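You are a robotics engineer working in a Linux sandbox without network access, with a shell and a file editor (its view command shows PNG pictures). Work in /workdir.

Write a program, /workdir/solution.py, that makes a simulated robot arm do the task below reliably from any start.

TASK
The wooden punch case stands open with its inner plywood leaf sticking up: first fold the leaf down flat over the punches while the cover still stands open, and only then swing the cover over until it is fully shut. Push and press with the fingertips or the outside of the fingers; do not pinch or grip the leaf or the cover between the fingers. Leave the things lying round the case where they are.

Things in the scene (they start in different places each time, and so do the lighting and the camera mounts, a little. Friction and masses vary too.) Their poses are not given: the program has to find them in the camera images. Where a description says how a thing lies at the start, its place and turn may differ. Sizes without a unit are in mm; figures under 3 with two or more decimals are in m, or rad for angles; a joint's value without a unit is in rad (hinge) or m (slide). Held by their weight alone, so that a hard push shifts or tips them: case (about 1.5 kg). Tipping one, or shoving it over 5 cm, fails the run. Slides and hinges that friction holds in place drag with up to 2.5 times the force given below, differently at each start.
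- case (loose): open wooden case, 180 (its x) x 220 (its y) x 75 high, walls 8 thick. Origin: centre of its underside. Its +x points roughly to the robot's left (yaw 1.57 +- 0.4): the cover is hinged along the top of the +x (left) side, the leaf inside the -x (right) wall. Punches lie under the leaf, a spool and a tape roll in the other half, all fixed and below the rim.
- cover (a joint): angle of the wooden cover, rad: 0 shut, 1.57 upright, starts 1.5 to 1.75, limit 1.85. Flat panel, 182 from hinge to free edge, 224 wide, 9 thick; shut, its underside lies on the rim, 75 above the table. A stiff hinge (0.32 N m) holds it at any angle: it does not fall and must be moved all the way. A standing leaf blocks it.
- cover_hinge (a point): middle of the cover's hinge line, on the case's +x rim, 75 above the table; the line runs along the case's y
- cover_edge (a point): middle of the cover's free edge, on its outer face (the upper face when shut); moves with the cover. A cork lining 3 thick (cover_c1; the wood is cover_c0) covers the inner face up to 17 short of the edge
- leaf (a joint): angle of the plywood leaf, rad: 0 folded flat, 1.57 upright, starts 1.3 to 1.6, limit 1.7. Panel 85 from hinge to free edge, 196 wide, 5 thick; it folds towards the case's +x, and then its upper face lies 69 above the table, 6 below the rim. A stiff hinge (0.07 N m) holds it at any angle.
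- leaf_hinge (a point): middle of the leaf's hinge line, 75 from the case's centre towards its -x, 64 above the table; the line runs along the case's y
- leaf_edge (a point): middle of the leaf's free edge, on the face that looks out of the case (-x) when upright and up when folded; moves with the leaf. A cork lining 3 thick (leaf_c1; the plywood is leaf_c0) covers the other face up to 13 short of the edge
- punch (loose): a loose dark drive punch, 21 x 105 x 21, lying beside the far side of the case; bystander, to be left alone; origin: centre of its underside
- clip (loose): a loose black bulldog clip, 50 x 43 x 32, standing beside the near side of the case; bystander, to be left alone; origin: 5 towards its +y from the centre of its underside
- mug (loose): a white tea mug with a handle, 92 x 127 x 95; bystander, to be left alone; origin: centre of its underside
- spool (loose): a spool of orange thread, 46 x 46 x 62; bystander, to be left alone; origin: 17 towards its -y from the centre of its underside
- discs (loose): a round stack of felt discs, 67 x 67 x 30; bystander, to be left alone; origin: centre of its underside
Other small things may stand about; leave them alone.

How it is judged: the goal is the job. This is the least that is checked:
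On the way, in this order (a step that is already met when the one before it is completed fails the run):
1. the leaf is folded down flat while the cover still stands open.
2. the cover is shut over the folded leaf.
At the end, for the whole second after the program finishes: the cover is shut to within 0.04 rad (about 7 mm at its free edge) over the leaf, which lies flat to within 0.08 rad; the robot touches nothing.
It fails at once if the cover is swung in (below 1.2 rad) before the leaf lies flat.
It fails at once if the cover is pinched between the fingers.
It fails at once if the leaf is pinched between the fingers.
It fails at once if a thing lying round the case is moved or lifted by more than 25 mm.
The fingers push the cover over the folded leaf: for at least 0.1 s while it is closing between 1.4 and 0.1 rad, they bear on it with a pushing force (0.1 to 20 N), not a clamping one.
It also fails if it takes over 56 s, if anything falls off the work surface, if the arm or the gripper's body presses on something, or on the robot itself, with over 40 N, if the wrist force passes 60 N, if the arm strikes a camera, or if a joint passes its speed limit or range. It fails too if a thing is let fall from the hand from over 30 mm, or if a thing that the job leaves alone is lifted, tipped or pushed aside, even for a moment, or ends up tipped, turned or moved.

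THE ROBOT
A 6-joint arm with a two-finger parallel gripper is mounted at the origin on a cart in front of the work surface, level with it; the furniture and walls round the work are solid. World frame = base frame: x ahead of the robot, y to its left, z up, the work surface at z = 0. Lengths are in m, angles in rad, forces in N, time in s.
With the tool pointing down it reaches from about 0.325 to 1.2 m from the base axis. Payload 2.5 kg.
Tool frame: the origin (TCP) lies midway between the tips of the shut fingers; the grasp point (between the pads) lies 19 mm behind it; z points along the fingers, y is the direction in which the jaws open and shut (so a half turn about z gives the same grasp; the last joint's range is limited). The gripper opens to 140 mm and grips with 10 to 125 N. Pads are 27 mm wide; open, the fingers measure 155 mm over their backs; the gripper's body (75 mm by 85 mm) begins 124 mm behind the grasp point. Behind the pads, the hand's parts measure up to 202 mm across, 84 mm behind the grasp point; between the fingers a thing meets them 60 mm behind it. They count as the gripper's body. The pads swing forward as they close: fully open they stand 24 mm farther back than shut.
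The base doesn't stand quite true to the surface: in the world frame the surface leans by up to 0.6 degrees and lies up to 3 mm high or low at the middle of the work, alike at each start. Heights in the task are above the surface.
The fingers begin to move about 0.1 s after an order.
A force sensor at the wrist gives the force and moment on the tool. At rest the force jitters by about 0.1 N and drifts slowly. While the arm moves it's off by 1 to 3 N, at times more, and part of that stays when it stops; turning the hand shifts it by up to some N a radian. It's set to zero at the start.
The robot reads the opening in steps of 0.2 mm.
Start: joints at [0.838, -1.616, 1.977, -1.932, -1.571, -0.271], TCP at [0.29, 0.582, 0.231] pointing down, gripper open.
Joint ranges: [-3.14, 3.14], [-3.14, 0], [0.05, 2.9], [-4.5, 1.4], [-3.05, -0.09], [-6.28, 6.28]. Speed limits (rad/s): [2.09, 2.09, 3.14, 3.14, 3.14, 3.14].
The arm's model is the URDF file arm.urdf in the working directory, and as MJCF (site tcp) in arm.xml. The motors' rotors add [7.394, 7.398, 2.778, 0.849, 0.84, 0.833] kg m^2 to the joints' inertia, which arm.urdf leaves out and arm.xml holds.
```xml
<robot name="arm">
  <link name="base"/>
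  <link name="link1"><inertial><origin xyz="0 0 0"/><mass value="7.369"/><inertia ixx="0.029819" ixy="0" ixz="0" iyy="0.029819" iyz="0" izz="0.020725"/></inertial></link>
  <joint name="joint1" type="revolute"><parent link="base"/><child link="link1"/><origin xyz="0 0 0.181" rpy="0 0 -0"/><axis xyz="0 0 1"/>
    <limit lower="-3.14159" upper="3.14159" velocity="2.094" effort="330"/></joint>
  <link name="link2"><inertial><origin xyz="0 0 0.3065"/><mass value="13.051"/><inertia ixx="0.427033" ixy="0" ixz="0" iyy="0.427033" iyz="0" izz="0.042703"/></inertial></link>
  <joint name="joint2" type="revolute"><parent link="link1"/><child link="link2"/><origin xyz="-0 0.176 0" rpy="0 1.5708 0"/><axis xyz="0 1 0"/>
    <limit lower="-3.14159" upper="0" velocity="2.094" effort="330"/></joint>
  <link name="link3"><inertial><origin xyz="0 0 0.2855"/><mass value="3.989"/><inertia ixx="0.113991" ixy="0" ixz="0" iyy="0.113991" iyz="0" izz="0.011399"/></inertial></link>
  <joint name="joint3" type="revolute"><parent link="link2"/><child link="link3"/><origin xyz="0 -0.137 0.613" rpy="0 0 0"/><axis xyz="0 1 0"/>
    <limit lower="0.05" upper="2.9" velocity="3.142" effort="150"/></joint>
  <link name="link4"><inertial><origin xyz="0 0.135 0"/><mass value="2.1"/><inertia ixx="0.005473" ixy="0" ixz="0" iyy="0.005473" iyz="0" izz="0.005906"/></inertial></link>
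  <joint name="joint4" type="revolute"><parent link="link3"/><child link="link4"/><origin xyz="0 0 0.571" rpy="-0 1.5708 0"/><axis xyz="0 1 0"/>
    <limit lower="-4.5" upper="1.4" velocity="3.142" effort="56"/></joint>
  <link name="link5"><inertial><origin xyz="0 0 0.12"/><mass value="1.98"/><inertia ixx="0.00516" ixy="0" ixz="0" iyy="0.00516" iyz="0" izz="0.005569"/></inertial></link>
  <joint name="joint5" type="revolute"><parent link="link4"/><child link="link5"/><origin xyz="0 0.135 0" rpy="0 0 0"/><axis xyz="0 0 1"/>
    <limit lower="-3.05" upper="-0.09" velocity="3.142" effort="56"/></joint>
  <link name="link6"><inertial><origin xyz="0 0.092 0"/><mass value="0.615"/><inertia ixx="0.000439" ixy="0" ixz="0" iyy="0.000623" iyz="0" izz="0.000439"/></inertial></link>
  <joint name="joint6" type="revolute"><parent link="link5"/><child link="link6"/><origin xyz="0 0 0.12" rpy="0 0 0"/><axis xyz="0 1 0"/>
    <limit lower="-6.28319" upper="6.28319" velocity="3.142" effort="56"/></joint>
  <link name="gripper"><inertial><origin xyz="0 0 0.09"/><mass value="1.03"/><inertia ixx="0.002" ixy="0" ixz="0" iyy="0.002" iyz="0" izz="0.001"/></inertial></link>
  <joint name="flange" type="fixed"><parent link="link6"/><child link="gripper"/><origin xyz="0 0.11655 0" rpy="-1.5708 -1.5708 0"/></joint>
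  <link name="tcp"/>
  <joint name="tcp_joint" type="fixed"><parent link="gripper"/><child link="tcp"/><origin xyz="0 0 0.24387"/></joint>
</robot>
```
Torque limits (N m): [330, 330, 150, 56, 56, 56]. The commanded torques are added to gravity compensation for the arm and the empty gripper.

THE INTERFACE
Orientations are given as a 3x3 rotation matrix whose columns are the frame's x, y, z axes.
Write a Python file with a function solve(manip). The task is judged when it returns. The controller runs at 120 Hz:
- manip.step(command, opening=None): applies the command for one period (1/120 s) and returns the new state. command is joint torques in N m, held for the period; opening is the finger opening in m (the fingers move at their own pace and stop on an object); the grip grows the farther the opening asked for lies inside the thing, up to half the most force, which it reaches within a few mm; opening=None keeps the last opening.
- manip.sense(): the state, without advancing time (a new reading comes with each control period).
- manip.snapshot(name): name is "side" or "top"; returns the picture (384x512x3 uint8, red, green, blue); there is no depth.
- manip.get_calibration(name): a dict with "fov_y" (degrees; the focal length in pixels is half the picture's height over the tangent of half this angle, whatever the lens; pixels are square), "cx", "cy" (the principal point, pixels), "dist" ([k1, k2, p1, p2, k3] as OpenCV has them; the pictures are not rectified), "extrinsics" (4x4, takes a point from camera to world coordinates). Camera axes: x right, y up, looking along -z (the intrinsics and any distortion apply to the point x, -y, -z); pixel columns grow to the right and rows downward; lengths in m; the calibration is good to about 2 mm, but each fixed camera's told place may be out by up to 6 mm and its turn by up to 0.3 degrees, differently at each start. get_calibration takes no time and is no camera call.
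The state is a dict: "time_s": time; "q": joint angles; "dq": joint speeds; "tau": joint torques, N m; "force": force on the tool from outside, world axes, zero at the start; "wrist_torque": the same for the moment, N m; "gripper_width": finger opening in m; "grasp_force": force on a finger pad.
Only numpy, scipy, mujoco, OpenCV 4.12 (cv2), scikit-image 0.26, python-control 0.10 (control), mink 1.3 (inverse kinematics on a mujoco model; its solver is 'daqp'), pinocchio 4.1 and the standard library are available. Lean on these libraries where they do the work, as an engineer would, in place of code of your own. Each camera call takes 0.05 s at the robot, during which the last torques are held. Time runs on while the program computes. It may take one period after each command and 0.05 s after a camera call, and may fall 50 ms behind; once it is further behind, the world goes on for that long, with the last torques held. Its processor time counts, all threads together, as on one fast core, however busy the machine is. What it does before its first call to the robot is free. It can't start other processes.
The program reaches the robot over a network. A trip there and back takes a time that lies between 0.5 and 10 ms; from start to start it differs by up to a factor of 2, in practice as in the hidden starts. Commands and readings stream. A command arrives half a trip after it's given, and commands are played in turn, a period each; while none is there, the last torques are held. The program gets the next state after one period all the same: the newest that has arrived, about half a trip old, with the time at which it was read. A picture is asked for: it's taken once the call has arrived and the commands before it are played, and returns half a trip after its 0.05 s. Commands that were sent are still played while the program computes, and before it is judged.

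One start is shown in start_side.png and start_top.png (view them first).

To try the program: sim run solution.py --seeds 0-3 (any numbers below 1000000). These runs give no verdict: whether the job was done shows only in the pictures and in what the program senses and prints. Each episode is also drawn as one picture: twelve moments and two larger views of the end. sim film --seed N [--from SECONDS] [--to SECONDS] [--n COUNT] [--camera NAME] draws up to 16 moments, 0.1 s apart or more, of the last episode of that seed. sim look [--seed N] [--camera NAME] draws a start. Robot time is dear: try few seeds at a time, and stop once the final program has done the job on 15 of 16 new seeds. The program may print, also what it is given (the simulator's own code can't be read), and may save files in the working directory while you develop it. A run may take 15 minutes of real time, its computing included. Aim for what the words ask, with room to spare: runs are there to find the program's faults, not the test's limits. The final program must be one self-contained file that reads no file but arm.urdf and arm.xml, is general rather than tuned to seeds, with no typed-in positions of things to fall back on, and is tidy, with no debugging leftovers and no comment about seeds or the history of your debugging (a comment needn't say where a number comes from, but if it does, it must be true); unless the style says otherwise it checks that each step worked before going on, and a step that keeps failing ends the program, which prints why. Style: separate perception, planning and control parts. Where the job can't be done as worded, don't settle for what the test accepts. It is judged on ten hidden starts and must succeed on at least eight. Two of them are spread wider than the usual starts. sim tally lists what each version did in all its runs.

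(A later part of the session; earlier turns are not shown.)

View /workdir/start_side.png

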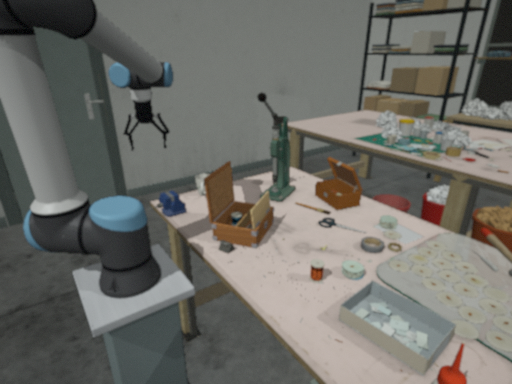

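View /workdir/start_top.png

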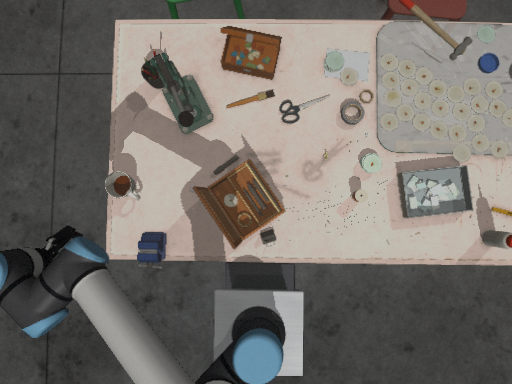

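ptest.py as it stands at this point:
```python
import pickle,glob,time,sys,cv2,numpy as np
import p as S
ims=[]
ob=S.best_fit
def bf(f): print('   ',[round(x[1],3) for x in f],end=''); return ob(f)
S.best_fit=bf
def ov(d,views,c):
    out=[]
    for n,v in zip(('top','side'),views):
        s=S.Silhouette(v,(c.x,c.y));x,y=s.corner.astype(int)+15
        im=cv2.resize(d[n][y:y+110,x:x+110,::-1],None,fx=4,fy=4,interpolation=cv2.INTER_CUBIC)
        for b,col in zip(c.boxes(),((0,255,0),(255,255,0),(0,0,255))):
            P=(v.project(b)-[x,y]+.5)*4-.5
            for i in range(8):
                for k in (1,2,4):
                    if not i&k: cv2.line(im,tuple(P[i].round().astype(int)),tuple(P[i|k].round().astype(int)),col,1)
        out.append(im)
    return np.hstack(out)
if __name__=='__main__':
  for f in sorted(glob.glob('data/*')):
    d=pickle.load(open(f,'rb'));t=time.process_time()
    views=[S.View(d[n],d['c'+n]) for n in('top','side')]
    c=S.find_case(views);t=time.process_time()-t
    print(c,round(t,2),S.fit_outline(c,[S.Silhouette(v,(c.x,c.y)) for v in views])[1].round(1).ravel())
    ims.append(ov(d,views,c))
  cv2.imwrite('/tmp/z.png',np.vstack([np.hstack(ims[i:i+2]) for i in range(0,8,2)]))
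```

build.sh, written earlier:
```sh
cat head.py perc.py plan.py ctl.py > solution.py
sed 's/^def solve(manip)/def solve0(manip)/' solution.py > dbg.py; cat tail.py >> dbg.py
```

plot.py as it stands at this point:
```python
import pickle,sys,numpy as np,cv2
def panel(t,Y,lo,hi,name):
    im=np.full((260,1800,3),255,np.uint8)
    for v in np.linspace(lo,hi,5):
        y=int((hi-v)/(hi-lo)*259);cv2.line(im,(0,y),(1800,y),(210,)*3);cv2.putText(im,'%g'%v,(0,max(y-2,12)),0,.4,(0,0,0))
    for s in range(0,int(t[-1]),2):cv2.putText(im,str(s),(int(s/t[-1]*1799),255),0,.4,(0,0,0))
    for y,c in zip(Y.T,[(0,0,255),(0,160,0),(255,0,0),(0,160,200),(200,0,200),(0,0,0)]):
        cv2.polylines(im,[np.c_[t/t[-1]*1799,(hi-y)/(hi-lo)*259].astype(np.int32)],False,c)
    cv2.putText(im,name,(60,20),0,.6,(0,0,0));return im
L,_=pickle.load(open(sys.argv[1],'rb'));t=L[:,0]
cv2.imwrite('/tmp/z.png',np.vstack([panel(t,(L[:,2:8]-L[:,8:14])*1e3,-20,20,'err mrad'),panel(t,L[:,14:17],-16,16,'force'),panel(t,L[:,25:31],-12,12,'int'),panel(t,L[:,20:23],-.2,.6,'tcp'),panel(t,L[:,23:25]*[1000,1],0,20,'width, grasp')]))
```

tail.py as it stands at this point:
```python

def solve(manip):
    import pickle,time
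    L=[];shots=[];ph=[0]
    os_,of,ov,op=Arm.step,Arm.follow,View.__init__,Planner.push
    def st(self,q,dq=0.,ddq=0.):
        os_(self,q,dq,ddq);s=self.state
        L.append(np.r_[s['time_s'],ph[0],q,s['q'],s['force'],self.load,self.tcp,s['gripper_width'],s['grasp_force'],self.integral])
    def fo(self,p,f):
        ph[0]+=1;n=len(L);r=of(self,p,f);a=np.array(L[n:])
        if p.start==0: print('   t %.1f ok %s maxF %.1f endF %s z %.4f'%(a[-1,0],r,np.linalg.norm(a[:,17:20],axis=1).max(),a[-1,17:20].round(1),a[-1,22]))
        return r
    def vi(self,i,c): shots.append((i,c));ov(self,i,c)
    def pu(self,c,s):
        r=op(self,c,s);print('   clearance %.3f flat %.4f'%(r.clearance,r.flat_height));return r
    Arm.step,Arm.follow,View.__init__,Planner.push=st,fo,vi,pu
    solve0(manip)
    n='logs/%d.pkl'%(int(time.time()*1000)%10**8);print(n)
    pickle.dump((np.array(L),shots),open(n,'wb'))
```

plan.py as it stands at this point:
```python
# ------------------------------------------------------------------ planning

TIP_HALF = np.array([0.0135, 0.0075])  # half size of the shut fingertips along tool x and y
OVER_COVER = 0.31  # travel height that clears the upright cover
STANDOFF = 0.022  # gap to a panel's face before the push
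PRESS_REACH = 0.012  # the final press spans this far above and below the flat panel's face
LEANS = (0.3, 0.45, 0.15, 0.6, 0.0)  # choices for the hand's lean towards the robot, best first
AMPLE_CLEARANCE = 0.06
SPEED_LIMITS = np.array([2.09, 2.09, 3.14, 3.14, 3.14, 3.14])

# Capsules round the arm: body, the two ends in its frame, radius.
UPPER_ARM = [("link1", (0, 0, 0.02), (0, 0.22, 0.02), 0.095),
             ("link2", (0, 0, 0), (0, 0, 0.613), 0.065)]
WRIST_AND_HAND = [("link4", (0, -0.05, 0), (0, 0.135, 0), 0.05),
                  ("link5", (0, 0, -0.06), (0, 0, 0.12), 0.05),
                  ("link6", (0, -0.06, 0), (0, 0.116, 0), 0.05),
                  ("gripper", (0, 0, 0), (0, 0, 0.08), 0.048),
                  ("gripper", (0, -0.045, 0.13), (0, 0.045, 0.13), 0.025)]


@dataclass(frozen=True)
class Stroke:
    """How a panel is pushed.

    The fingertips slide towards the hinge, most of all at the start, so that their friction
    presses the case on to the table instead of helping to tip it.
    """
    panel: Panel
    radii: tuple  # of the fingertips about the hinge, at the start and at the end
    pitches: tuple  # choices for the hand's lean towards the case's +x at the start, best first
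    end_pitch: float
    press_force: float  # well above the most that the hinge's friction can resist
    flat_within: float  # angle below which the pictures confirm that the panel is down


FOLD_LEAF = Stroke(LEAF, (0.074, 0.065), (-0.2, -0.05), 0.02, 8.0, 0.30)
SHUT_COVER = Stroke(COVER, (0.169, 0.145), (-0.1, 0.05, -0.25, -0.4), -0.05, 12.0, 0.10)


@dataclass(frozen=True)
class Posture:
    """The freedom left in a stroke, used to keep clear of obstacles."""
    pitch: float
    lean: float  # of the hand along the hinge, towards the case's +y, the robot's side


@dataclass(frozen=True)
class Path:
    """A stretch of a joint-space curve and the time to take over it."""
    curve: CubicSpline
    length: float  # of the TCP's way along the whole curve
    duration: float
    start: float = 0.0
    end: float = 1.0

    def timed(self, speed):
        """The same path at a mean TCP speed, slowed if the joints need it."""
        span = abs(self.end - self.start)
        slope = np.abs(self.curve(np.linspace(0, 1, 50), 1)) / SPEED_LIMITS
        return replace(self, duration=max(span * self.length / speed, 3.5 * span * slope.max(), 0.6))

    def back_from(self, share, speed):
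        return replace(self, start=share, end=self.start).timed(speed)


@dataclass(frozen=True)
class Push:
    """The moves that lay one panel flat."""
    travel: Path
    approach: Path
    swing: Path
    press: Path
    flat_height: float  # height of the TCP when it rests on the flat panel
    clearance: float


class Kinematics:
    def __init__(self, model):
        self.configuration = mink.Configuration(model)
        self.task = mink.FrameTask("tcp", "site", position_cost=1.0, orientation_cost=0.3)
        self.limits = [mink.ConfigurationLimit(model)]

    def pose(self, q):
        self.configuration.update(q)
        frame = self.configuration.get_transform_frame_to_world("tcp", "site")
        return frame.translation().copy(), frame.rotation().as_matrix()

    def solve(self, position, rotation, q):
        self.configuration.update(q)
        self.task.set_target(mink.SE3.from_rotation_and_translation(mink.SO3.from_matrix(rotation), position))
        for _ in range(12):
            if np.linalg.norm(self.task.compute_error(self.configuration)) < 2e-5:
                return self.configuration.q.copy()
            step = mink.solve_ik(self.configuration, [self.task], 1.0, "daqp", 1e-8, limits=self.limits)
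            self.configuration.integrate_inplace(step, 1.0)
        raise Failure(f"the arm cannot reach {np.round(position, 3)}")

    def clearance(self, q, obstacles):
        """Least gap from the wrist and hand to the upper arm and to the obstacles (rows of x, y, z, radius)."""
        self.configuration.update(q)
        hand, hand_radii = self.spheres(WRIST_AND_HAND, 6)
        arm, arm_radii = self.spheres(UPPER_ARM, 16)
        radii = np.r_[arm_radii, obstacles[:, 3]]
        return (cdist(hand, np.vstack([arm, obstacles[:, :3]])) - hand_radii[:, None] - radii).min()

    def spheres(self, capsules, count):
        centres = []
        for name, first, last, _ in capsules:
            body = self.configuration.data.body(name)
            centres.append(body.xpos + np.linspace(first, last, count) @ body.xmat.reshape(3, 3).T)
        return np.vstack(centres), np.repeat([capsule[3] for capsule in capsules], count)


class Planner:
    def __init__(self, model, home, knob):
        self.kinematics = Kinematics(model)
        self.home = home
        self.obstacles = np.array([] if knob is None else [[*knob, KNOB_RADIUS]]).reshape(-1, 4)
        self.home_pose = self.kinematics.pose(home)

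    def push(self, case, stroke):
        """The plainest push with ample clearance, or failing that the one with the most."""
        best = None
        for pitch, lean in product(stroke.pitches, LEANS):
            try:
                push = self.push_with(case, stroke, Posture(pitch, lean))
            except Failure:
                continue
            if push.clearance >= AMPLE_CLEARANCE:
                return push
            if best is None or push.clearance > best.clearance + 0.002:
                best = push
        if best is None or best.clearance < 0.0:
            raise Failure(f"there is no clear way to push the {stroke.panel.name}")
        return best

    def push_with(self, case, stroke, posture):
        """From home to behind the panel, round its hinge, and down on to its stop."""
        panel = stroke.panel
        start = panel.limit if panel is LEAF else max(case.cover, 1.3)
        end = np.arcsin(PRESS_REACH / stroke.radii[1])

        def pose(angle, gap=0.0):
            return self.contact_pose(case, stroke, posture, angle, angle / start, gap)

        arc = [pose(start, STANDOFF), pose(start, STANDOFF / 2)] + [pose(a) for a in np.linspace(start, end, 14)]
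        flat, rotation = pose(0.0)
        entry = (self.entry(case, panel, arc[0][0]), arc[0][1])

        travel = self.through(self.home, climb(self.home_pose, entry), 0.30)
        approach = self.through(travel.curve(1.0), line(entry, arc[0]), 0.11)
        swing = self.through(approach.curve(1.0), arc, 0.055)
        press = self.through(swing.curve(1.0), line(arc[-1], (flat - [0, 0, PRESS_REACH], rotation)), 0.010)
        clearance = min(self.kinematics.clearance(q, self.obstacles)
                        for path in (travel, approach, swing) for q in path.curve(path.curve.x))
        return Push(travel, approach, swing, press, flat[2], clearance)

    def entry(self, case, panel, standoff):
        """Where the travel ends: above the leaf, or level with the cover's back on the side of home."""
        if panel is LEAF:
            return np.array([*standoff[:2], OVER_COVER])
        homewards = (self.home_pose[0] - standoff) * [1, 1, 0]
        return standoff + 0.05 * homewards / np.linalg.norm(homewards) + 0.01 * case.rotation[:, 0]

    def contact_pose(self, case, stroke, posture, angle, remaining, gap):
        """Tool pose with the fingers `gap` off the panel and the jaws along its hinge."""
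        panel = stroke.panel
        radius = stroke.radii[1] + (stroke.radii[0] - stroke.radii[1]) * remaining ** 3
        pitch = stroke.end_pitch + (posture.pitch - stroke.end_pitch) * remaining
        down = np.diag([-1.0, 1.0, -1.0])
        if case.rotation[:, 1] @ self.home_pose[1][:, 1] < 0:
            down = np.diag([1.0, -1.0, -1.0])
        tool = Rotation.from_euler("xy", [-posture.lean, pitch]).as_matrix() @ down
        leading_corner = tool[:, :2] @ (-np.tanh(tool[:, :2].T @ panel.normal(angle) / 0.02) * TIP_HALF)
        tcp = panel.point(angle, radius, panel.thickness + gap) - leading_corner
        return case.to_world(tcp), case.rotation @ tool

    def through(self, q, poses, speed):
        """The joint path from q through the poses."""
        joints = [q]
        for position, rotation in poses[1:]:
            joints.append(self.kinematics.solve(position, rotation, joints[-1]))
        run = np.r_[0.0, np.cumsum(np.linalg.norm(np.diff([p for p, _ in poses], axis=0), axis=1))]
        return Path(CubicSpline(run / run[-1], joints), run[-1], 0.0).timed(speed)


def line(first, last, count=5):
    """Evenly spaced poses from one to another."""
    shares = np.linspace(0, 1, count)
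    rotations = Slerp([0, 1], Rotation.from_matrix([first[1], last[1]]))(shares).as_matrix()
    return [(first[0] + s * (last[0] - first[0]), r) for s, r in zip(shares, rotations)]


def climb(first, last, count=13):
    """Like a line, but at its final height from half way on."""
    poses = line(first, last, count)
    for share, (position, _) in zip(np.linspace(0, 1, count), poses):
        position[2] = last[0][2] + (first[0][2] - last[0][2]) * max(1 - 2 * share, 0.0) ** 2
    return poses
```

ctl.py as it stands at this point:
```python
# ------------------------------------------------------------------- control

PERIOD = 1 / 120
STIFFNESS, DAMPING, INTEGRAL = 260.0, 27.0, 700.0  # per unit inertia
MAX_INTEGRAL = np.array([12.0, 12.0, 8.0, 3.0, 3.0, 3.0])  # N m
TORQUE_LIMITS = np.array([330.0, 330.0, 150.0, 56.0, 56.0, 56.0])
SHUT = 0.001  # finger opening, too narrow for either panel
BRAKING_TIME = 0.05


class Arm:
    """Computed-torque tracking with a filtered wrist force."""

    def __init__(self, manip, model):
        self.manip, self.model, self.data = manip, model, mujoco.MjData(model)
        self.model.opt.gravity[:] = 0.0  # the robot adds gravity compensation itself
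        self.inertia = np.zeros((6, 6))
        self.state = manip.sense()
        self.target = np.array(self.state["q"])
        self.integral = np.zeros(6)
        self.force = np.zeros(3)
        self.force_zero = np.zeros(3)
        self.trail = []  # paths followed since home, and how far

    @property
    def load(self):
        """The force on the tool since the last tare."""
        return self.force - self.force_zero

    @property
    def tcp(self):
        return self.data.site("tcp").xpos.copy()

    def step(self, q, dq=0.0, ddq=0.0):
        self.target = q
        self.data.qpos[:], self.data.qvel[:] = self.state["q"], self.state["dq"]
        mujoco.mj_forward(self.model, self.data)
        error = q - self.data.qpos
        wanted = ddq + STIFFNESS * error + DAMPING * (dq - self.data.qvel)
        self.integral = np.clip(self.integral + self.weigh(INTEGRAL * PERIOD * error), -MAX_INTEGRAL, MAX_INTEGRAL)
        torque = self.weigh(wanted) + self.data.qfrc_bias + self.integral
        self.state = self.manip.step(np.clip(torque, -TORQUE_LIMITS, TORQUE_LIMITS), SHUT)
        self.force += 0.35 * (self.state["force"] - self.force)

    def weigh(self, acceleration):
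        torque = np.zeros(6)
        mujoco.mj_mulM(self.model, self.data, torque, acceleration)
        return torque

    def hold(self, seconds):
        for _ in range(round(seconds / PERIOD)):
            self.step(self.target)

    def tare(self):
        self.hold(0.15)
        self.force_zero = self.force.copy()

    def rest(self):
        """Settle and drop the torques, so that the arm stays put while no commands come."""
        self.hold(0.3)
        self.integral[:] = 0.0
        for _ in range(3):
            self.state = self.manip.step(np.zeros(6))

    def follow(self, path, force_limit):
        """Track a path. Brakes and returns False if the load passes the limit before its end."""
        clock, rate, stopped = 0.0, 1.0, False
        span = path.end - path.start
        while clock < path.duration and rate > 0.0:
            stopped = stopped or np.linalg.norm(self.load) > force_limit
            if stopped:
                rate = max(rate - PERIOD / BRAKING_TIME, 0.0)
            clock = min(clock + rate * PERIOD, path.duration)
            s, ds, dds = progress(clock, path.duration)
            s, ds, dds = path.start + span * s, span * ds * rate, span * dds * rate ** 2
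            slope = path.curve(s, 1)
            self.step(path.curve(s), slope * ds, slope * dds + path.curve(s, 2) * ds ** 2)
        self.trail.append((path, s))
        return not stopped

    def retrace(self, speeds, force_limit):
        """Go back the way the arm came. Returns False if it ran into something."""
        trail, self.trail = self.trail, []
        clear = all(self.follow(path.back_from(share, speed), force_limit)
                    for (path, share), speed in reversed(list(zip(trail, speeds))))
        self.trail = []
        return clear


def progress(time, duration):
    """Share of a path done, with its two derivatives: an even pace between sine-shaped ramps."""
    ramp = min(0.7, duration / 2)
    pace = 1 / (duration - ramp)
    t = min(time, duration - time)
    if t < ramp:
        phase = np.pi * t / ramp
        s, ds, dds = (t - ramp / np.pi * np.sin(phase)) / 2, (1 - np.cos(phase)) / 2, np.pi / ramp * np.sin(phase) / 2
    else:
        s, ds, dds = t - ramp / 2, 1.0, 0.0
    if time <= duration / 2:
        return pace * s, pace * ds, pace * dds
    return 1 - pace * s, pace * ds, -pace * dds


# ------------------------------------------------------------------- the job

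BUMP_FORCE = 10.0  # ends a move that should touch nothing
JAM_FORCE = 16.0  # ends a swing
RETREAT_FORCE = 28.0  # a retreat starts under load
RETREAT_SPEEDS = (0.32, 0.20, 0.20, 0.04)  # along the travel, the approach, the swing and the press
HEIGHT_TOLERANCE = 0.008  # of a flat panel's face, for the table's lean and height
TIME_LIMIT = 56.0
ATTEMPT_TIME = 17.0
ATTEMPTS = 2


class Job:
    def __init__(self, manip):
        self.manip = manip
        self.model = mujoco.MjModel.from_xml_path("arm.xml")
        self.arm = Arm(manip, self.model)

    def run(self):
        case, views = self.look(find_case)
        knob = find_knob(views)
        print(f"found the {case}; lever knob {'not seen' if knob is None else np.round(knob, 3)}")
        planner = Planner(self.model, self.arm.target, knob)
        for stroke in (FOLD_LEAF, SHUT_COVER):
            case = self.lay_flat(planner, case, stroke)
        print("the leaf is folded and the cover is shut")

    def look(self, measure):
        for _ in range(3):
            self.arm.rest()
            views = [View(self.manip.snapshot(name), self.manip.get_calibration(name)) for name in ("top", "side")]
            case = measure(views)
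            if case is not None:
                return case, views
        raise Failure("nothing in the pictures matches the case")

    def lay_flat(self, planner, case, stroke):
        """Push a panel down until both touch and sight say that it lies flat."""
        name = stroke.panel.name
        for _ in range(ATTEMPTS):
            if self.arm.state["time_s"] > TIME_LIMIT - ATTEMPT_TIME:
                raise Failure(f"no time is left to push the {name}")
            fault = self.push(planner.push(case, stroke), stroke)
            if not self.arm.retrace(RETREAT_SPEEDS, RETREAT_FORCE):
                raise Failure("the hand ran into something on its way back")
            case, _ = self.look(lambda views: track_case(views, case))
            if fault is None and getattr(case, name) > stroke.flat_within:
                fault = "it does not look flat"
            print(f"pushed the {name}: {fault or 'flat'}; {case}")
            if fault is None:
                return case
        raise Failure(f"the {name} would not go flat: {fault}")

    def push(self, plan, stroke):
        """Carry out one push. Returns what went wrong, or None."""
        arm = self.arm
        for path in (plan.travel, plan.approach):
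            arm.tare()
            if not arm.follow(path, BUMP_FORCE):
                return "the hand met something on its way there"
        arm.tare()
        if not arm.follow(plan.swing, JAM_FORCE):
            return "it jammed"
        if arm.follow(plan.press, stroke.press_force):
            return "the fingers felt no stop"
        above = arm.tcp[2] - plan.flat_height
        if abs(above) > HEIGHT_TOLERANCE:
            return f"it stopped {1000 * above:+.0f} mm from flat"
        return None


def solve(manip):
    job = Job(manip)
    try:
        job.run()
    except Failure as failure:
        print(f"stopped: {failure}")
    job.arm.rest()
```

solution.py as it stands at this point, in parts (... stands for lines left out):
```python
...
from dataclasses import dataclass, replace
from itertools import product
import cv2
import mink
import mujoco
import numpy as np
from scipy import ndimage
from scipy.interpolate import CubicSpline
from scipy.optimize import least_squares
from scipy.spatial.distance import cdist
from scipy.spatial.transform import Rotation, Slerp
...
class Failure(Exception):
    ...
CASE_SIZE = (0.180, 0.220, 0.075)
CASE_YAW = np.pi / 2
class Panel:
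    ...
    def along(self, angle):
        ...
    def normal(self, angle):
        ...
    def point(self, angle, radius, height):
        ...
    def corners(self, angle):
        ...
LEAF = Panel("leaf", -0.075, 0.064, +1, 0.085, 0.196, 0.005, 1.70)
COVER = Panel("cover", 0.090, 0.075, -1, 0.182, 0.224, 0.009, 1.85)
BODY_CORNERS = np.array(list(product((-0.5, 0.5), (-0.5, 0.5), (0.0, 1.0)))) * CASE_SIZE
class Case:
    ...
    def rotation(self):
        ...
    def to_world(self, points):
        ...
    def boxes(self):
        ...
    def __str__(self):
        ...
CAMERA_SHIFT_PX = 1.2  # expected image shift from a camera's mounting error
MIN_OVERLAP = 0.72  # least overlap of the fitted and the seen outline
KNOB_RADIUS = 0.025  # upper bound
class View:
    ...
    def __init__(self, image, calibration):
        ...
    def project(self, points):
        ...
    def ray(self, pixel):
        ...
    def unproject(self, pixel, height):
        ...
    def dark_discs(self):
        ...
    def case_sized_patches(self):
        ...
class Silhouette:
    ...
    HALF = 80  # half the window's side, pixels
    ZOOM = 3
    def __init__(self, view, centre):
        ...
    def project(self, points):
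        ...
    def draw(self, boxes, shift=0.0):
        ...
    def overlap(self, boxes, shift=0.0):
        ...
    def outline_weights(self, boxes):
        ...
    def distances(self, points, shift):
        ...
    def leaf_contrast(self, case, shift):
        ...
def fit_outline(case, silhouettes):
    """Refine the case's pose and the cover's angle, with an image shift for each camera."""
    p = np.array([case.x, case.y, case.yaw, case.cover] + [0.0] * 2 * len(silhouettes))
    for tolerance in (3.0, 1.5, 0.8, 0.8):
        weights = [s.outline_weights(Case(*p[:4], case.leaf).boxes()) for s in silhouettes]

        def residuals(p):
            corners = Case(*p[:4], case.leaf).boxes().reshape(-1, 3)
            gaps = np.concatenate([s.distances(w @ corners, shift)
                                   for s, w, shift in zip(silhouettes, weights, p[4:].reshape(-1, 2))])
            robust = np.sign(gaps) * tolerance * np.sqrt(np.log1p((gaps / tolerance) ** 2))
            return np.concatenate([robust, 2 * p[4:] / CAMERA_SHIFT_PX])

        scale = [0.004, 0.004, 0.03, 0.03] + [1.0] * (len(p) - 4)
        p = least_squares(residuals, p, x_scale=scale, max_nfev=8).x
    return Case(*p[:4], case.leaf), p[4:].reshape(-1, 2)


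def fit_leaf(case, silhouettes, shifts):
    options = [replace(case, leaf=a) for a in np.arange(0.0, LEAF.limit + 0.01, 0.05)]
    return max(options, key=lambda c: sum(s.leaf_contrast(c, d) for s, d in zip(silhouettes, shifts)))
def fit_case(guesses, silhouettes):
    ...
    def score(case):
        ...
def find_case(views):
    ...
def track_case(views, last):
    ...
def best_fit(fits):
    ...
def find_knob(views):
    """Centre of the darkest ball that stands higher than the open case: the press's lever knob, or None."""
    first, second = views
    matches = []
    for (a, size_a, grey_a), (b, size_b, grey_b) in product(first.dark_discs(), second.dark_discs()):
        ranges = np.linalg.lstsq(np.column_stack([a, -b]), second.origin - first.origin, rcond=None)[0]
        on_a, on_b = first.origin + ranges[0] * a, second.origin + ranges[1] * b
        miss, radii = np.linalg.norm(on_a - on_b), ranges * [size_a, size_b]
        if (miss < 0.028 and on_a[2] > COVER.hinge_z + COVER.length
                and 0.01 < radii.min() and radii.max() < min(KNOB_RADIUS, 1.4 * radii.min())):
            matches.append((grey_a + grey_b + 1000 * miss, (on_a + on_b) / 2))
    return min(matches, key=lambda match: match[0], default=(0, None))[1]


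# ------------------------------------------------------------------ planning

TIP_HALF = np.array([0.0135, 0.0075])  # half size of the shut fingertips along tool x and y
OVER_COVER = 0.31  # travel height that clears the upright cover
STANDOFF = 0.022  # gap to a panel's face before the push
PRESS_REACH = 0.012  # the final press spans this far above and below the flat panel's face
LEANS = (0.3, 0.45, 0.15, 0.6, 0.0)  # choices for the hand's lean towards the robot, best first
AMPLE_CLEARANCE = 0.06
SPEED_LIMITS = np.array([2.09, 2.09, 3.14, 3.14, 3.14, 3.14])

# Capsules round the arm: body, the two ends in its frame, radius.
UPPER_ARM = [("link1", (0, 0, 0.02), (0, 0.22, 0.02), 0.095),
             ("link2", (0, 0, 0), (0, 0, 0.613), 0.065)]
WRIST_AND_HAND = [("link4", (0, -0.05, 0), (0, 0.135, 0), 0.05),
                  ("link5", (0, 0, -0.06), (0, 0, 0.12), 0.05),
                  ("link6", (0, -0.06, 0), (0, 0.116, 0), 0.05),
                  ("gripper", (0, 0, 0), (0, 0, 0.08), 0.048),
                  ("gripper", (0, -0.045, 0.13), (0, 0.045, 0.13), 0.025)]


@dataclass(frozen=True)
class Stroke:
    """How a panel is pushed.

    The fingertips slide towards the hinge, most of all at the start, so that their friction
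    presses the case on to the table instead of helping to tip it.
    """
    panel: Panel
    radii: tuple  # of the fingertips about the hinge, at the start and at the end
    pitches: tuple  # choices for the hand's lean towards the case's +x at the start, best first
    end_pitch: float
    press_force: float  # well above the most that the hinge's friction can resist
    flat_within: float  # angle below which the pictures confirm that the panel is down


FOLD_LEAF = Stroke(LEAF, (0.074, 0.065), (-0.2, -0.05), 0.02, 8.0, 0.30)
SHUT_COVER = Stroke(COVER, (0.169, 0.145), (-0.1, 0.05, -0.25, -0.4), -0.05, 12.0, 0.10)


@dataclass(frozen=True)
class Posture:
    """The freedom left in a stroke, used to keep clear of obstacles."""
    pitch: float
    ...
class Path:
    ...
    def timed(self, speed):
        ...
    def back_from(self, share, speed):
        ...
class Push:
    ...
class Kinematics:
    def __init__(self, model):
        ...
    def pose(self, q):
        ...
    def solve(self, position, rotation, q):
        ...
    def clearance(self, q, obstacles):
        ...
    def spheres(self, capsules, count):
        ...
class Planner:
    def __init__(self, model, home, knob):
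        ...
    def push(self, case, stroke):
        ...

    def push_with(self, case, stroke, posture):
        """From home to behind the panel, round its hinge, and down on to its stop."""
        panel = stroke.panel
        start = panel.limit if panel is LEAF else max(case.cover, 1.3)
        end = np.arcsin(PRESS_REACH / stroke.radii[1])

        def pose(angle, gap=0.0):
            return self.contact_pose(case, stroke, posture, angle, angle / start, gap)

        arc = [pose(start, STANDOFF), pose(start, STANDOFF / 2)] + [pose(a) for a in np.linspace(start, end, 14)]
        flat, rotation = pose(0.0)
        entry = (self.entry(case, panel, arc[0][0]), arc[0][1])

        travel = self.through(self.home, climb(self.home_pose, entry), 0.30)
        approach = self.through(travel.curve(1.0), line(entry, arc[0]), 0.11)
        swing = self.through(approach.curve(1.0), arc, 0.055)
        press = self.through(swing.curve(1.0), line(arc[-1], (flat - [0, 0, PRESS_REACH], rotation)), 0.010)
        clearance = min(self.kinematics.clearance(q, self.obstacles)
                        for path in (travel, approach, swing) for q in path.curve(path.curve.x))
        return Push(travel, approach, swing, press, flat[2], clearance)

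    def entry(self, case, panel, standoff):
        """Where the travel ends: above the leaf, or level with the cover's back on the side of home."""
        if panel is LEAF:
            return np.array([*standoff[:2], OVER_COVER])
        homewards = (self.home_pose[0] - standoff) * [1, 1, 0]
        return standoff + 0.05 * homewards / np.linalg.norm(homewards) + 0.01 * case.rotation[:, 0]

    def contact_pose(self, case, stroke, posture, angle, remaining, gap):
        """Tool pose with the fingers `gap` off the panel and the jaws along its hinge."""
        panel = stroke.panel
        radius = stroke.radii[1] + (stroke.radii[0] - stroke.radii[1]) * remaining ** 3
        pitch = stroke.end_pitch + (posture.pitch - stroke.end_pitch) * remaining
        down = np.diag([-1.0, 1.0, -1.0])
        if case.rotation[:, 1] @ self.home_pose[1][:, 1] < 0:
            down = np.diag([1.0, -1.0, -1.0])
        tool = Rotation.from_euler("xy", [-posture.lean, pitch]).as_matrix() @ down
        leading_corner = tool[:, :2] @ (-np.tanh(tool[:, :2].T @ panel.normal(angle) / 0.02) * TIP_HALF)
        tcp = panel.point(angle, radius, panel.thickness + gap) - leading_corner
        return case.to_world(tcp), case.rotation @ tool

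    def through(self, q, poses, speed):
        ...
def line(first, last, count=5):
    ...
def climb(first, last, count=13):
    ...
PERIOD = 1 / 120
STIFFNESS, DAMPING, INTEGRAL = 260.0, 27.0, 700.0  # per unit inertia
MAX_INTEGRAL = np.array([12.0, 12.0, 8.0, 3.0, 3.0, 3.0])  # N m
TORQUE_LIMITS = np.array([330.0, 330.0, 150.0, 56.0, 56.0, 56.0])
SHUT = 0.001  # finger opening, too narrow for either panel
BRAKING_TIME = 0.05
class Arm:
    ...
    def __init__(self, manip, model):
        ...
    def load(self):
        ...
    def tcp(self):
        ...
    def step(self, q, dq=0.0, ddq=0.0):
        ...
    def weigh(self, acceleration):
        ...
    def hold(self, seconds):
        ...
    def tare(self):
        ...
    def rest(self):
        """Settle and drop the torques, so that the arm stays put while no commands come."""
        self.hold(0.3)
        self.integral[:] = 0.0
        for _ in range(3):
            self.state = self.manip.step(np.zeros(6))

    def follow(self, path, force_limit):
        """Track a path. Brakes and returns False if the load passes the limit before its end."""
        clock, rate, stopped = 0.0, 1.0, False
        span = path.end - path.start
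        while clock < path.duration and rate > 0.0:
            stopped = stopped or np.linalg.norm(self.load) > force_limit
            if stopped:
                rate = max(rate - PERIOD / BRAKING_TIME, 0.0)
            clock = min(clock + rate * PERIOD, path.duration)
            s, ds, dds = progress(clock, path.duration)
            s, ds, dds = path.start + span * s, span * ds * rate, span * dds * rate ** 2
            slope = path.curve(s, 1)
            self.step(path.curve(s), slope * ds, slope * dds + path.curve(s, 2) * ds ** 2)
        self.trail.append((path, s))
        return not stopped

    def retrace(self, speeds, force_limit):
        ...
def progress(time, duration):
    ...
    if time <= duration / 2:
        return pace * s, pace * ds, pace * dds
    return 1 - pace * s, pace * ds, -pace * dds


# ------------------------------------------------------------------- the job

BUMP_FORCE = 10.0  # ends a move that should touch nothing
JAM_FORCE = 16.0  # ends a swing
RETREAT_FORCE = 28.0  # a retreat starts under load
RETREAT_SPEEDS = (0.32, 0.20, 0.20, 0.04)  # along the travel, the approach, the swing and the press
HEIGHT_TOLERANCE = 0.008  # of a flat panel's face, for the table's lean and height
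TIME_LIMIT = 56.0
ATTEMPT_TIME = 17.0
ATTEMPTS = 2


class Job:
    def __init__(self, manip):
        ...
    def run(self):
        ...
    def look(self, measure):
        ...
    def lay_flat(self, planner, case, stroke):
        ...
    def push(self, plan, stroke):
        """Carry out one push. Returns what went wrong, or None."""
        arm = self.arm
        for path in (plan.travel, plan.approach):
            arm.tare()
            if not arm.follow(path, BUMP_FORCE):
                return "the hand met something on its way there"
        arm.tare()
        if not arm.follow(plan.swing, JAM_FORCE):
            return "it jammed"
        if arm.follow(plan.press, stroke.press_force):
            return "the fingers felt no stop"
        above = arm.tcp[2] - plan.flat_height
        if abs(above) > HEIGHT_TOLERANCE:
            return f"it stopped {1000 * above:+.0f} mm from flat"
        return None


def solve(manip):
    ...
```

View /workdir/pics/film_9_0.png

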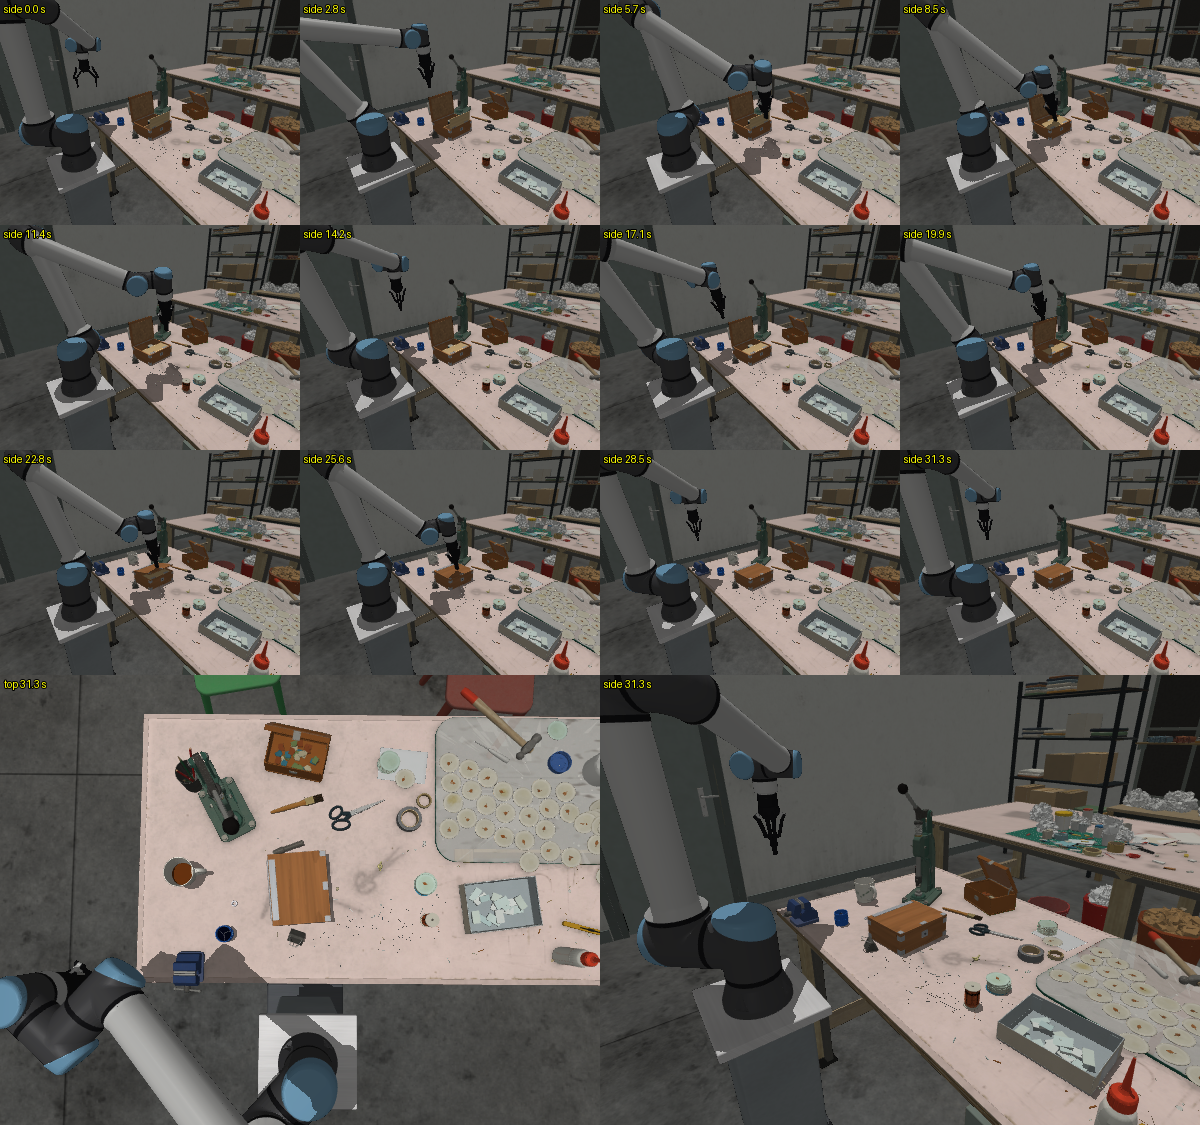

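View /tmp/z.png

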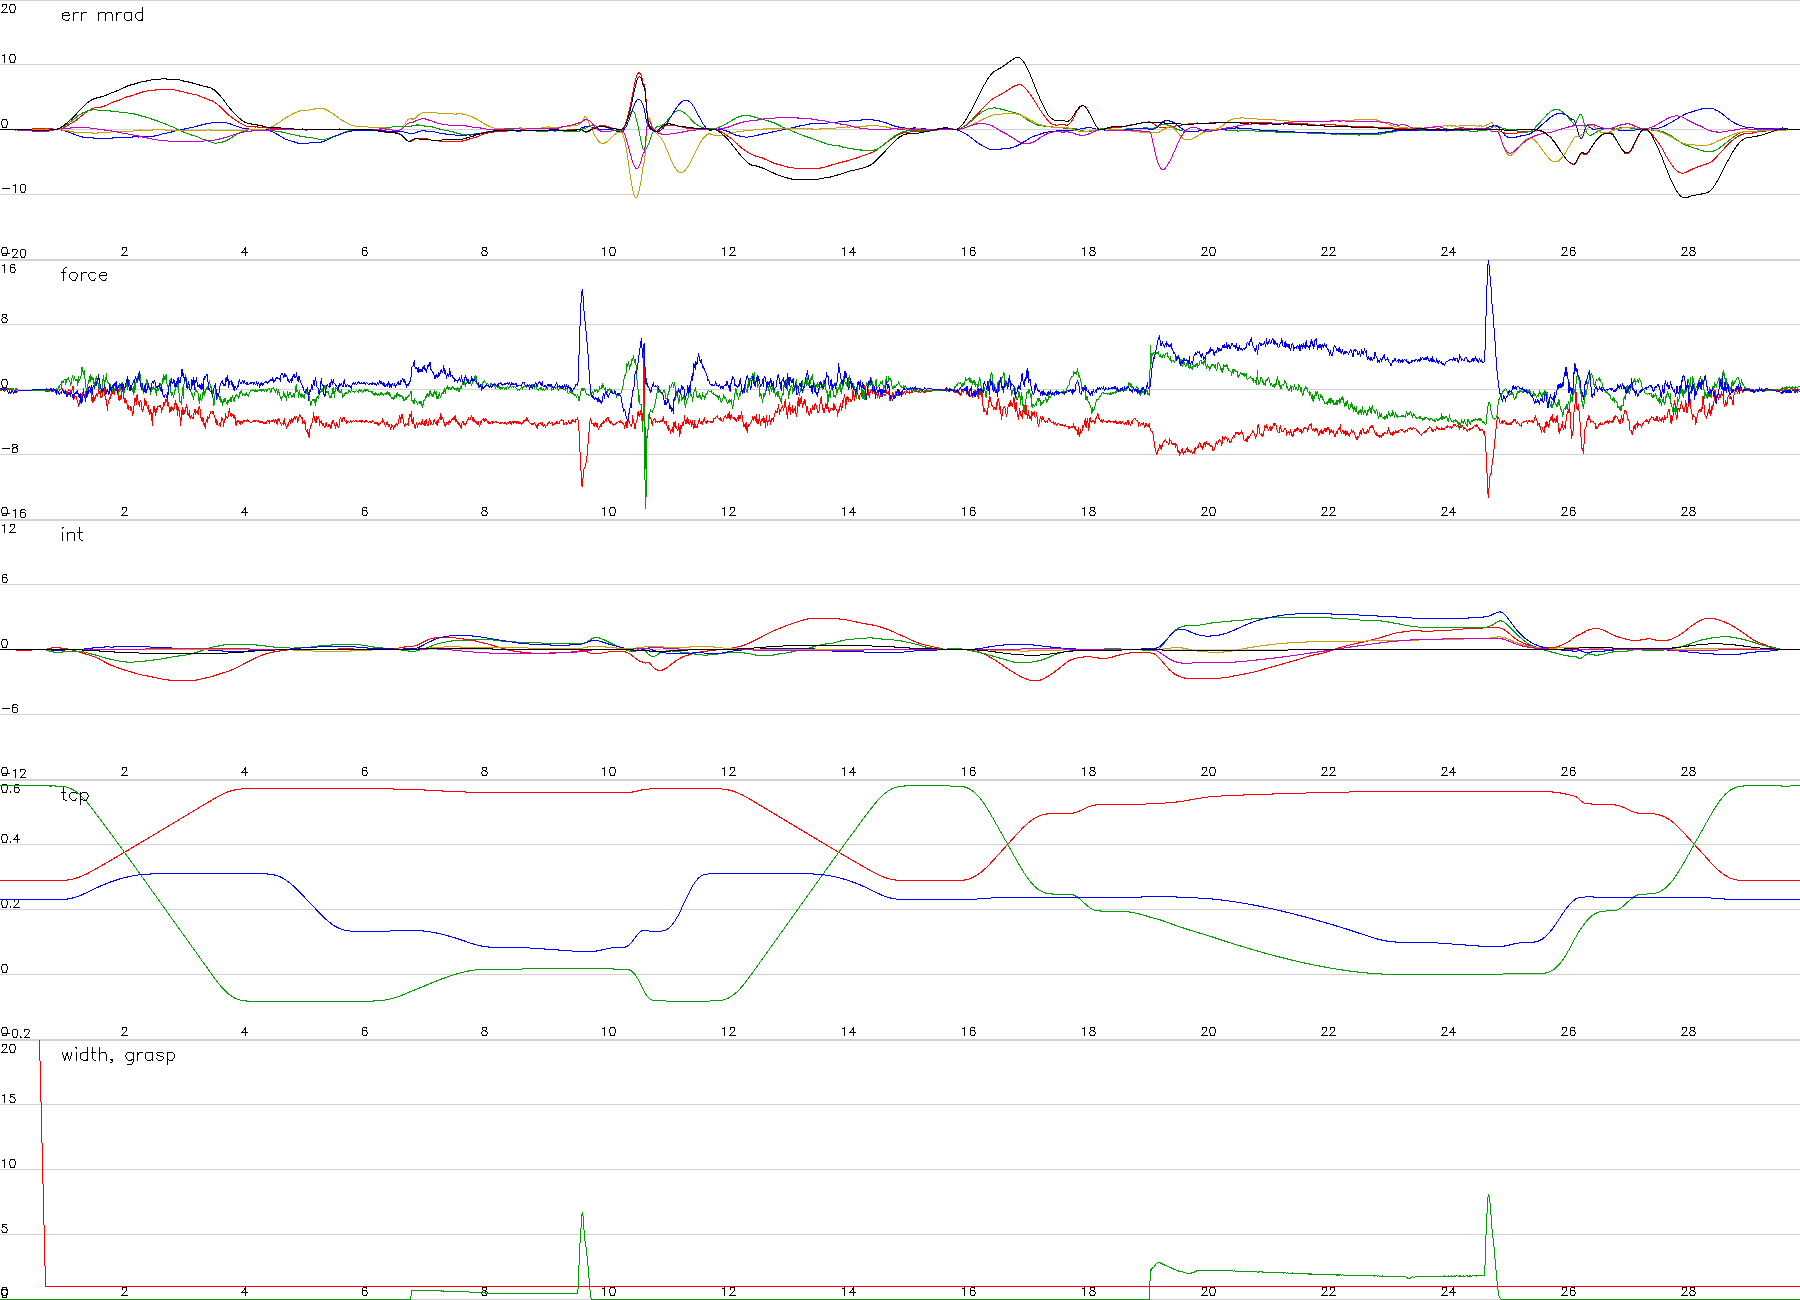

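```bash
cd /workdir; python - <<'E'
s=open('perc.py').read()
s=s.replace("""        scale = [0.004, 0.004, 0.03, 0.03] + [1.0] * (len(p) - 4)
        p = least_squares(residuals, p, x_scale=scale, max_nfev=8).x
""","""        p = least_squares(residuals, np.maximum(p, lower + 0.01), bounds=(lower, np.inf), x_scale=scale, max_nfev=8).x
""").replace("""    for tolerance in (3.0""","""    scale = np.array([0.004, 0.004, 0.03, 0.03] + [1.0] * (len(p) - 4))
    lower = np.where(np.arange(len(p)) == 3, 0.0, -np.inf)
    for tolerance in (3.0""")
open('perc.py','w').write(s)
s=open('plan.py').read()
s=s.replace("STANDOFF = 0.022","STANDOFF = 0.025")
s=s.replace("        start = panel.limit if panel is LEAF else max(case.cover, 1.3)\n","        start = max(getattr(case, panel.name), 1.5) + STANDOFF / stroke.radii[0]\n")
s=s.replace("""        def pose(angle, gap=0.0):
            return self.contact_pose(case, stroke, posture, angle, angle / start, gap)

        arc = [pose(start, STANDOFF), pose(start, STANDOFF / 2)] + [pose(a) for a in np.linspace(start, end, 14)]
        flat, rotation = pose(0.0)
""","""        arc = [self.contact_pose(case, stroke, posture, a, a / start) for a in np.linspace(start, end, 14)]
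        flat, rotation = self.contact_pose(case, stroke, posture, 0.0, 0.0)
""").replace("radii[1])\n\n        arc","radii[1])\n        arc")
s=s.replace("remaining, gap)","remaining)").replace("Tool pose with the fingers `gap` off the panel and the jaws along its hinge.","Tool pose with the fingertips on the panel and the jaws along its hinge.").replace("panel.thickness + gap","panel.thickness")
s=s.replace("(0.074, 0.065)","(0.076, 0.065)").replace("(0.169, 0.145)","(0.174, 0.145)").replace("0.02, 8.0,","0.02, 7.0,").replace("-0.05, 12.0,","-0.05, 10.0,")
s=s.replace("press_force: float  # well above","press_force: float  # downwards, well above")
s=s.replace("-np.tanh(tool[:, :2].T @ panel.normal(angle) / 0.02)","-np.tanh(tool[:, :2].T @ panel.normal(angle) / 0.04)")
open('plan.py','w').write(s)
s=open('ctl.py').read()
s=s.replace("def follow(self, path, force_limit):","def follow(self, path, force_limit, axes=(1, 1, 1)):").replace("if the load passes the limit before its end.","if the load along the given axes passes the limit.").replace("np.linalg.norm(self.load) > force_limit","np.linalg.norm(self.load * axes) > force_limit")
s=s.replace("""BUMP_FORCE = 10.0  # ends a move that should touch nothing
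JAM_FORCE = 16.0  # ends a swing
""","""TRAVEL_FORCE = 20.0  # allows for the reading's shift as the hand turns
BUMP_FORCE = 8.0  # ends the approach, which should touch nothing
JAM_FORCE = 19.0  # ends a swing
""").replace("(0.32, 0.20, 0.20, 0.04)","(0.32, 0.20, 0.14, 0.04)")
s=s.replace("for path in (plan.travel, plan.approach):","for path, limit in ((plan.travel, TRAVEL_FORCE), (plan.approach, BUMP_FORCE)):").replace("follow(path, BUMP_FORCE)","follow(path, limit)").replace("stroke.press_force):","stroke.press_force, axes=(0, 0, 1)):")
open('ctl.py','w').write(s)
E
sed -i 's/def fo(self,p,f):/def fo(self,p,f,**k):/; s/r=of(self,p,f)/r=of(self,p,f,**k)/' tail.py
sh build.sh; cp solution.py p.py
cat > rt.py <<'E'
from ptest import *
rows=[]
for f in sys.argv[1:]:
    L,sh=pickle.load(open(f,'rb'));c=None;r=[]
    for i in range(0,len(sh),2):
        V=[S.View(*sh[i]),S.View(*sh[i+1])]
        c=S.find_case(V) if c is None else S.track_case(V,c);print(c)
        if i>0:r.append(ov({'top':sh[i][0],'side':sh[i+1][0]},V,c))
    rows.append(np.hstack(r[-2:]))
cv2.imwrite('/tmp/z.png',np.vstack(rows[:4]))
E
python rt.py logs/*
```

View /tmp/z.png

```text
    [np.float64(0.924), np.float64(0.522)]case at (0.551, 0.040), yaw 1.70, leaf 1.55, cover 1.71
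    [np.float64(0.929)]case at (0.552, 0.039), yaw 1.70, leaf 0.00, cover 1.71
    [np.float64(0.833)]case at (0.558, 0.033), yaw 1.65, leaf 0.00, cover 0.00
```

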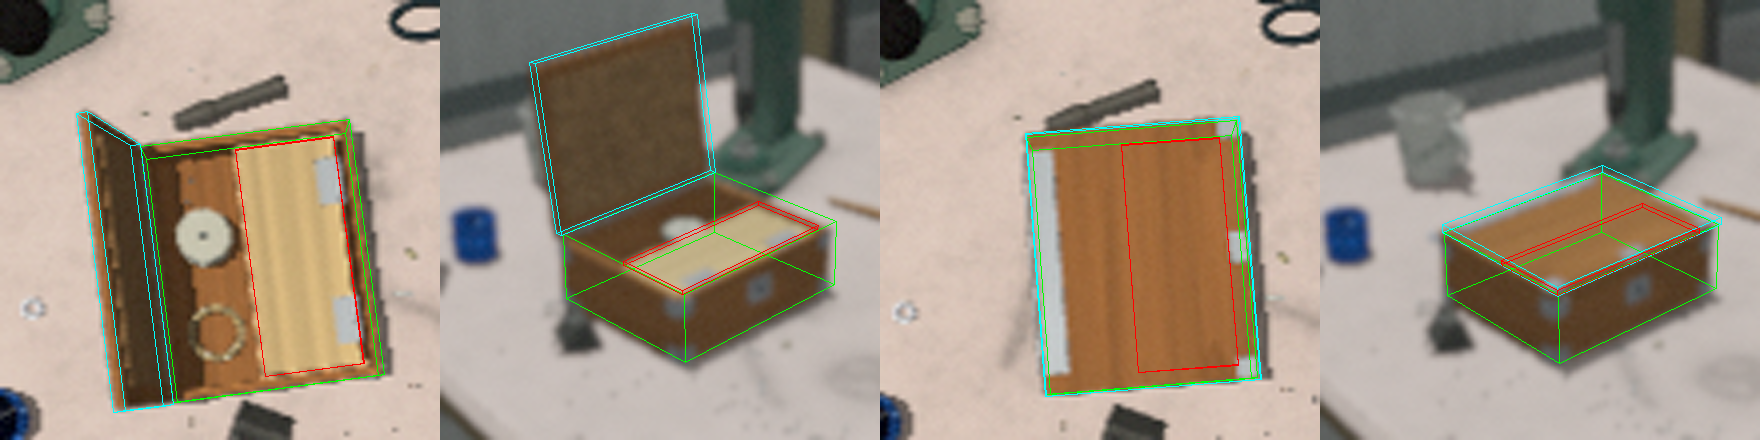

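```bash
cd /workdir; python - <<'E'
s=open('plan.py').read()
s=s.replace("    duration: float\n    start","    duration: float\n    slack: np.ndarray = None  # a world direction along which the hand is to give way\n    start")
s=s.replace("""arc, 0.055)
        press = self.through(swing.curve(1.0), line(arc[-1], (flat - [0, 0, PRESS_REACH], rotation)), 0.010)
""","""arc, 0.055, hinge)
        press = self.through(swing.curve(1.0), line(arc[-1], (flat - [0, 0, PRESS_REACH], rotation)), 0.010, hinge)
""").replace("arc[0][1])\n\n","arc[0][1])\n        hinge = case.rotation[:, 1]  # any drag along it would only slew the case\n\n")
s=s.replace("poses, speed):","poses, speed, slack=None):").replace("run[-1], 0.0)","run[-1], 0.0, slack)").replace("(-0.1, 0.05, -0.25, -0.4)","(-0.1, 0.05, -0.25)")
open('plan.py','w').write(s)
s=open('ctl.py').read()
a=s.index("        error = q - self.data.qpos");b=s.index("    def hold")
s=s[:a]+'''        mujoco.mj_fullM(self.model, self.inertia, self.data.qM)
        self.softness += np.clip(self.soft - self.softness, -PERIOD / SOFTENING_TIME, PERIOD / SOFTENING_TIME)
        slack, firm = self.slack_projection(), np.eye(6)
        error, rate_error = q - self.data.qpos, dq - self.data.qvel
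        wanted = (ddq + STIFFNESS * (firm - (1 - SLACK_STIFFNESS) * slack) @ error
                  + DAMPING * (firm - (1 - SLACK_DAMPING) * slack) @ rate_error)
        self.integral = (firm - slack.T) @ (self.integral + INTEGRAL * PERIOD * self.inertia @ error)
        self.integral = np.clip(self.integral, -MAX_INTEGRAL, MAX_INTEGRAL)
        torque = self.inertia @ wanted + self.data.qfrc_bias + self.integral
        self.state = self.manip.step(np.clip(torque, -TORQUE_LIMITS, TORQUE_LIMITS), SHUT)
        self.force += 0.35 * (self.state["force"] - self.force)

    def slack_projection(self):
        """Inertia-weighted projection of a joint motion on to the hand's translation along the slack axis."""
        jacobian = np.zeros((6, 6))
        mujoco.mj_jacSite(self.model, self.data, jacobian[:3], jacobian[3:], self.model.site("tcp").id)
        motion = np.linalg.solve(jacobian, np.r_[self.slack_axis, 0.0, 0.0, 0.0])
        momentum = self.inertia @ motion
        return self.softness * np.outer(motion, momentum) / (motion @ momentum)

'''+s[b:]
s=s.replace("        self.trail = []  #","        self.slack_axis, self.soft, self.softness = np.array([1.0, 0.0, 0.0]), False, 0.0\n        self.trail = []  #")
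s=s.replace("        span = path.end - path.start\n","        span = path.end - path.start\n        self.soft = path.slack is not None\n        if self.soft:\n            self.slack_axis = path.slack\n")
s=s.replace("MAX_INTEGRAL =","SLACK_STIFFNESS, SLACK_DAMPING = 0.025, 0.12  # shares of the above left along a path's slack axis\nSOFTENING_TIME = 0.3\nMAX_INTEGRAL =",1)
s=s.replace("JAM_FORCE = 19.0","JAM_FORCE = 22.0").replace("RETREAT_FORCE = 28.0","RETREAT_FORCE = 32.0")
s=s.replace("with a filtered wrist force.","that can give way along one axis, with a filtered wrist force.")
open('ctl.py','w').write(s)
E
sh build.sh; python -c "
import mujoco;print(mujoco.__version__, mujoco.mj_fullM.__doc__)"
```

```text
3.10.0 mj_fullM(m: mujoco._structs.MjModel, d: mujoco._structs.MjData, dst: typing.Annotated[numpy.typing.NDArray[numpy.float64], "[m, n]", "flags.writeable", "flags.c_contiguous"]) -> None

Convert sparse inertia matrix into full (i.e. dense) matrix.
```

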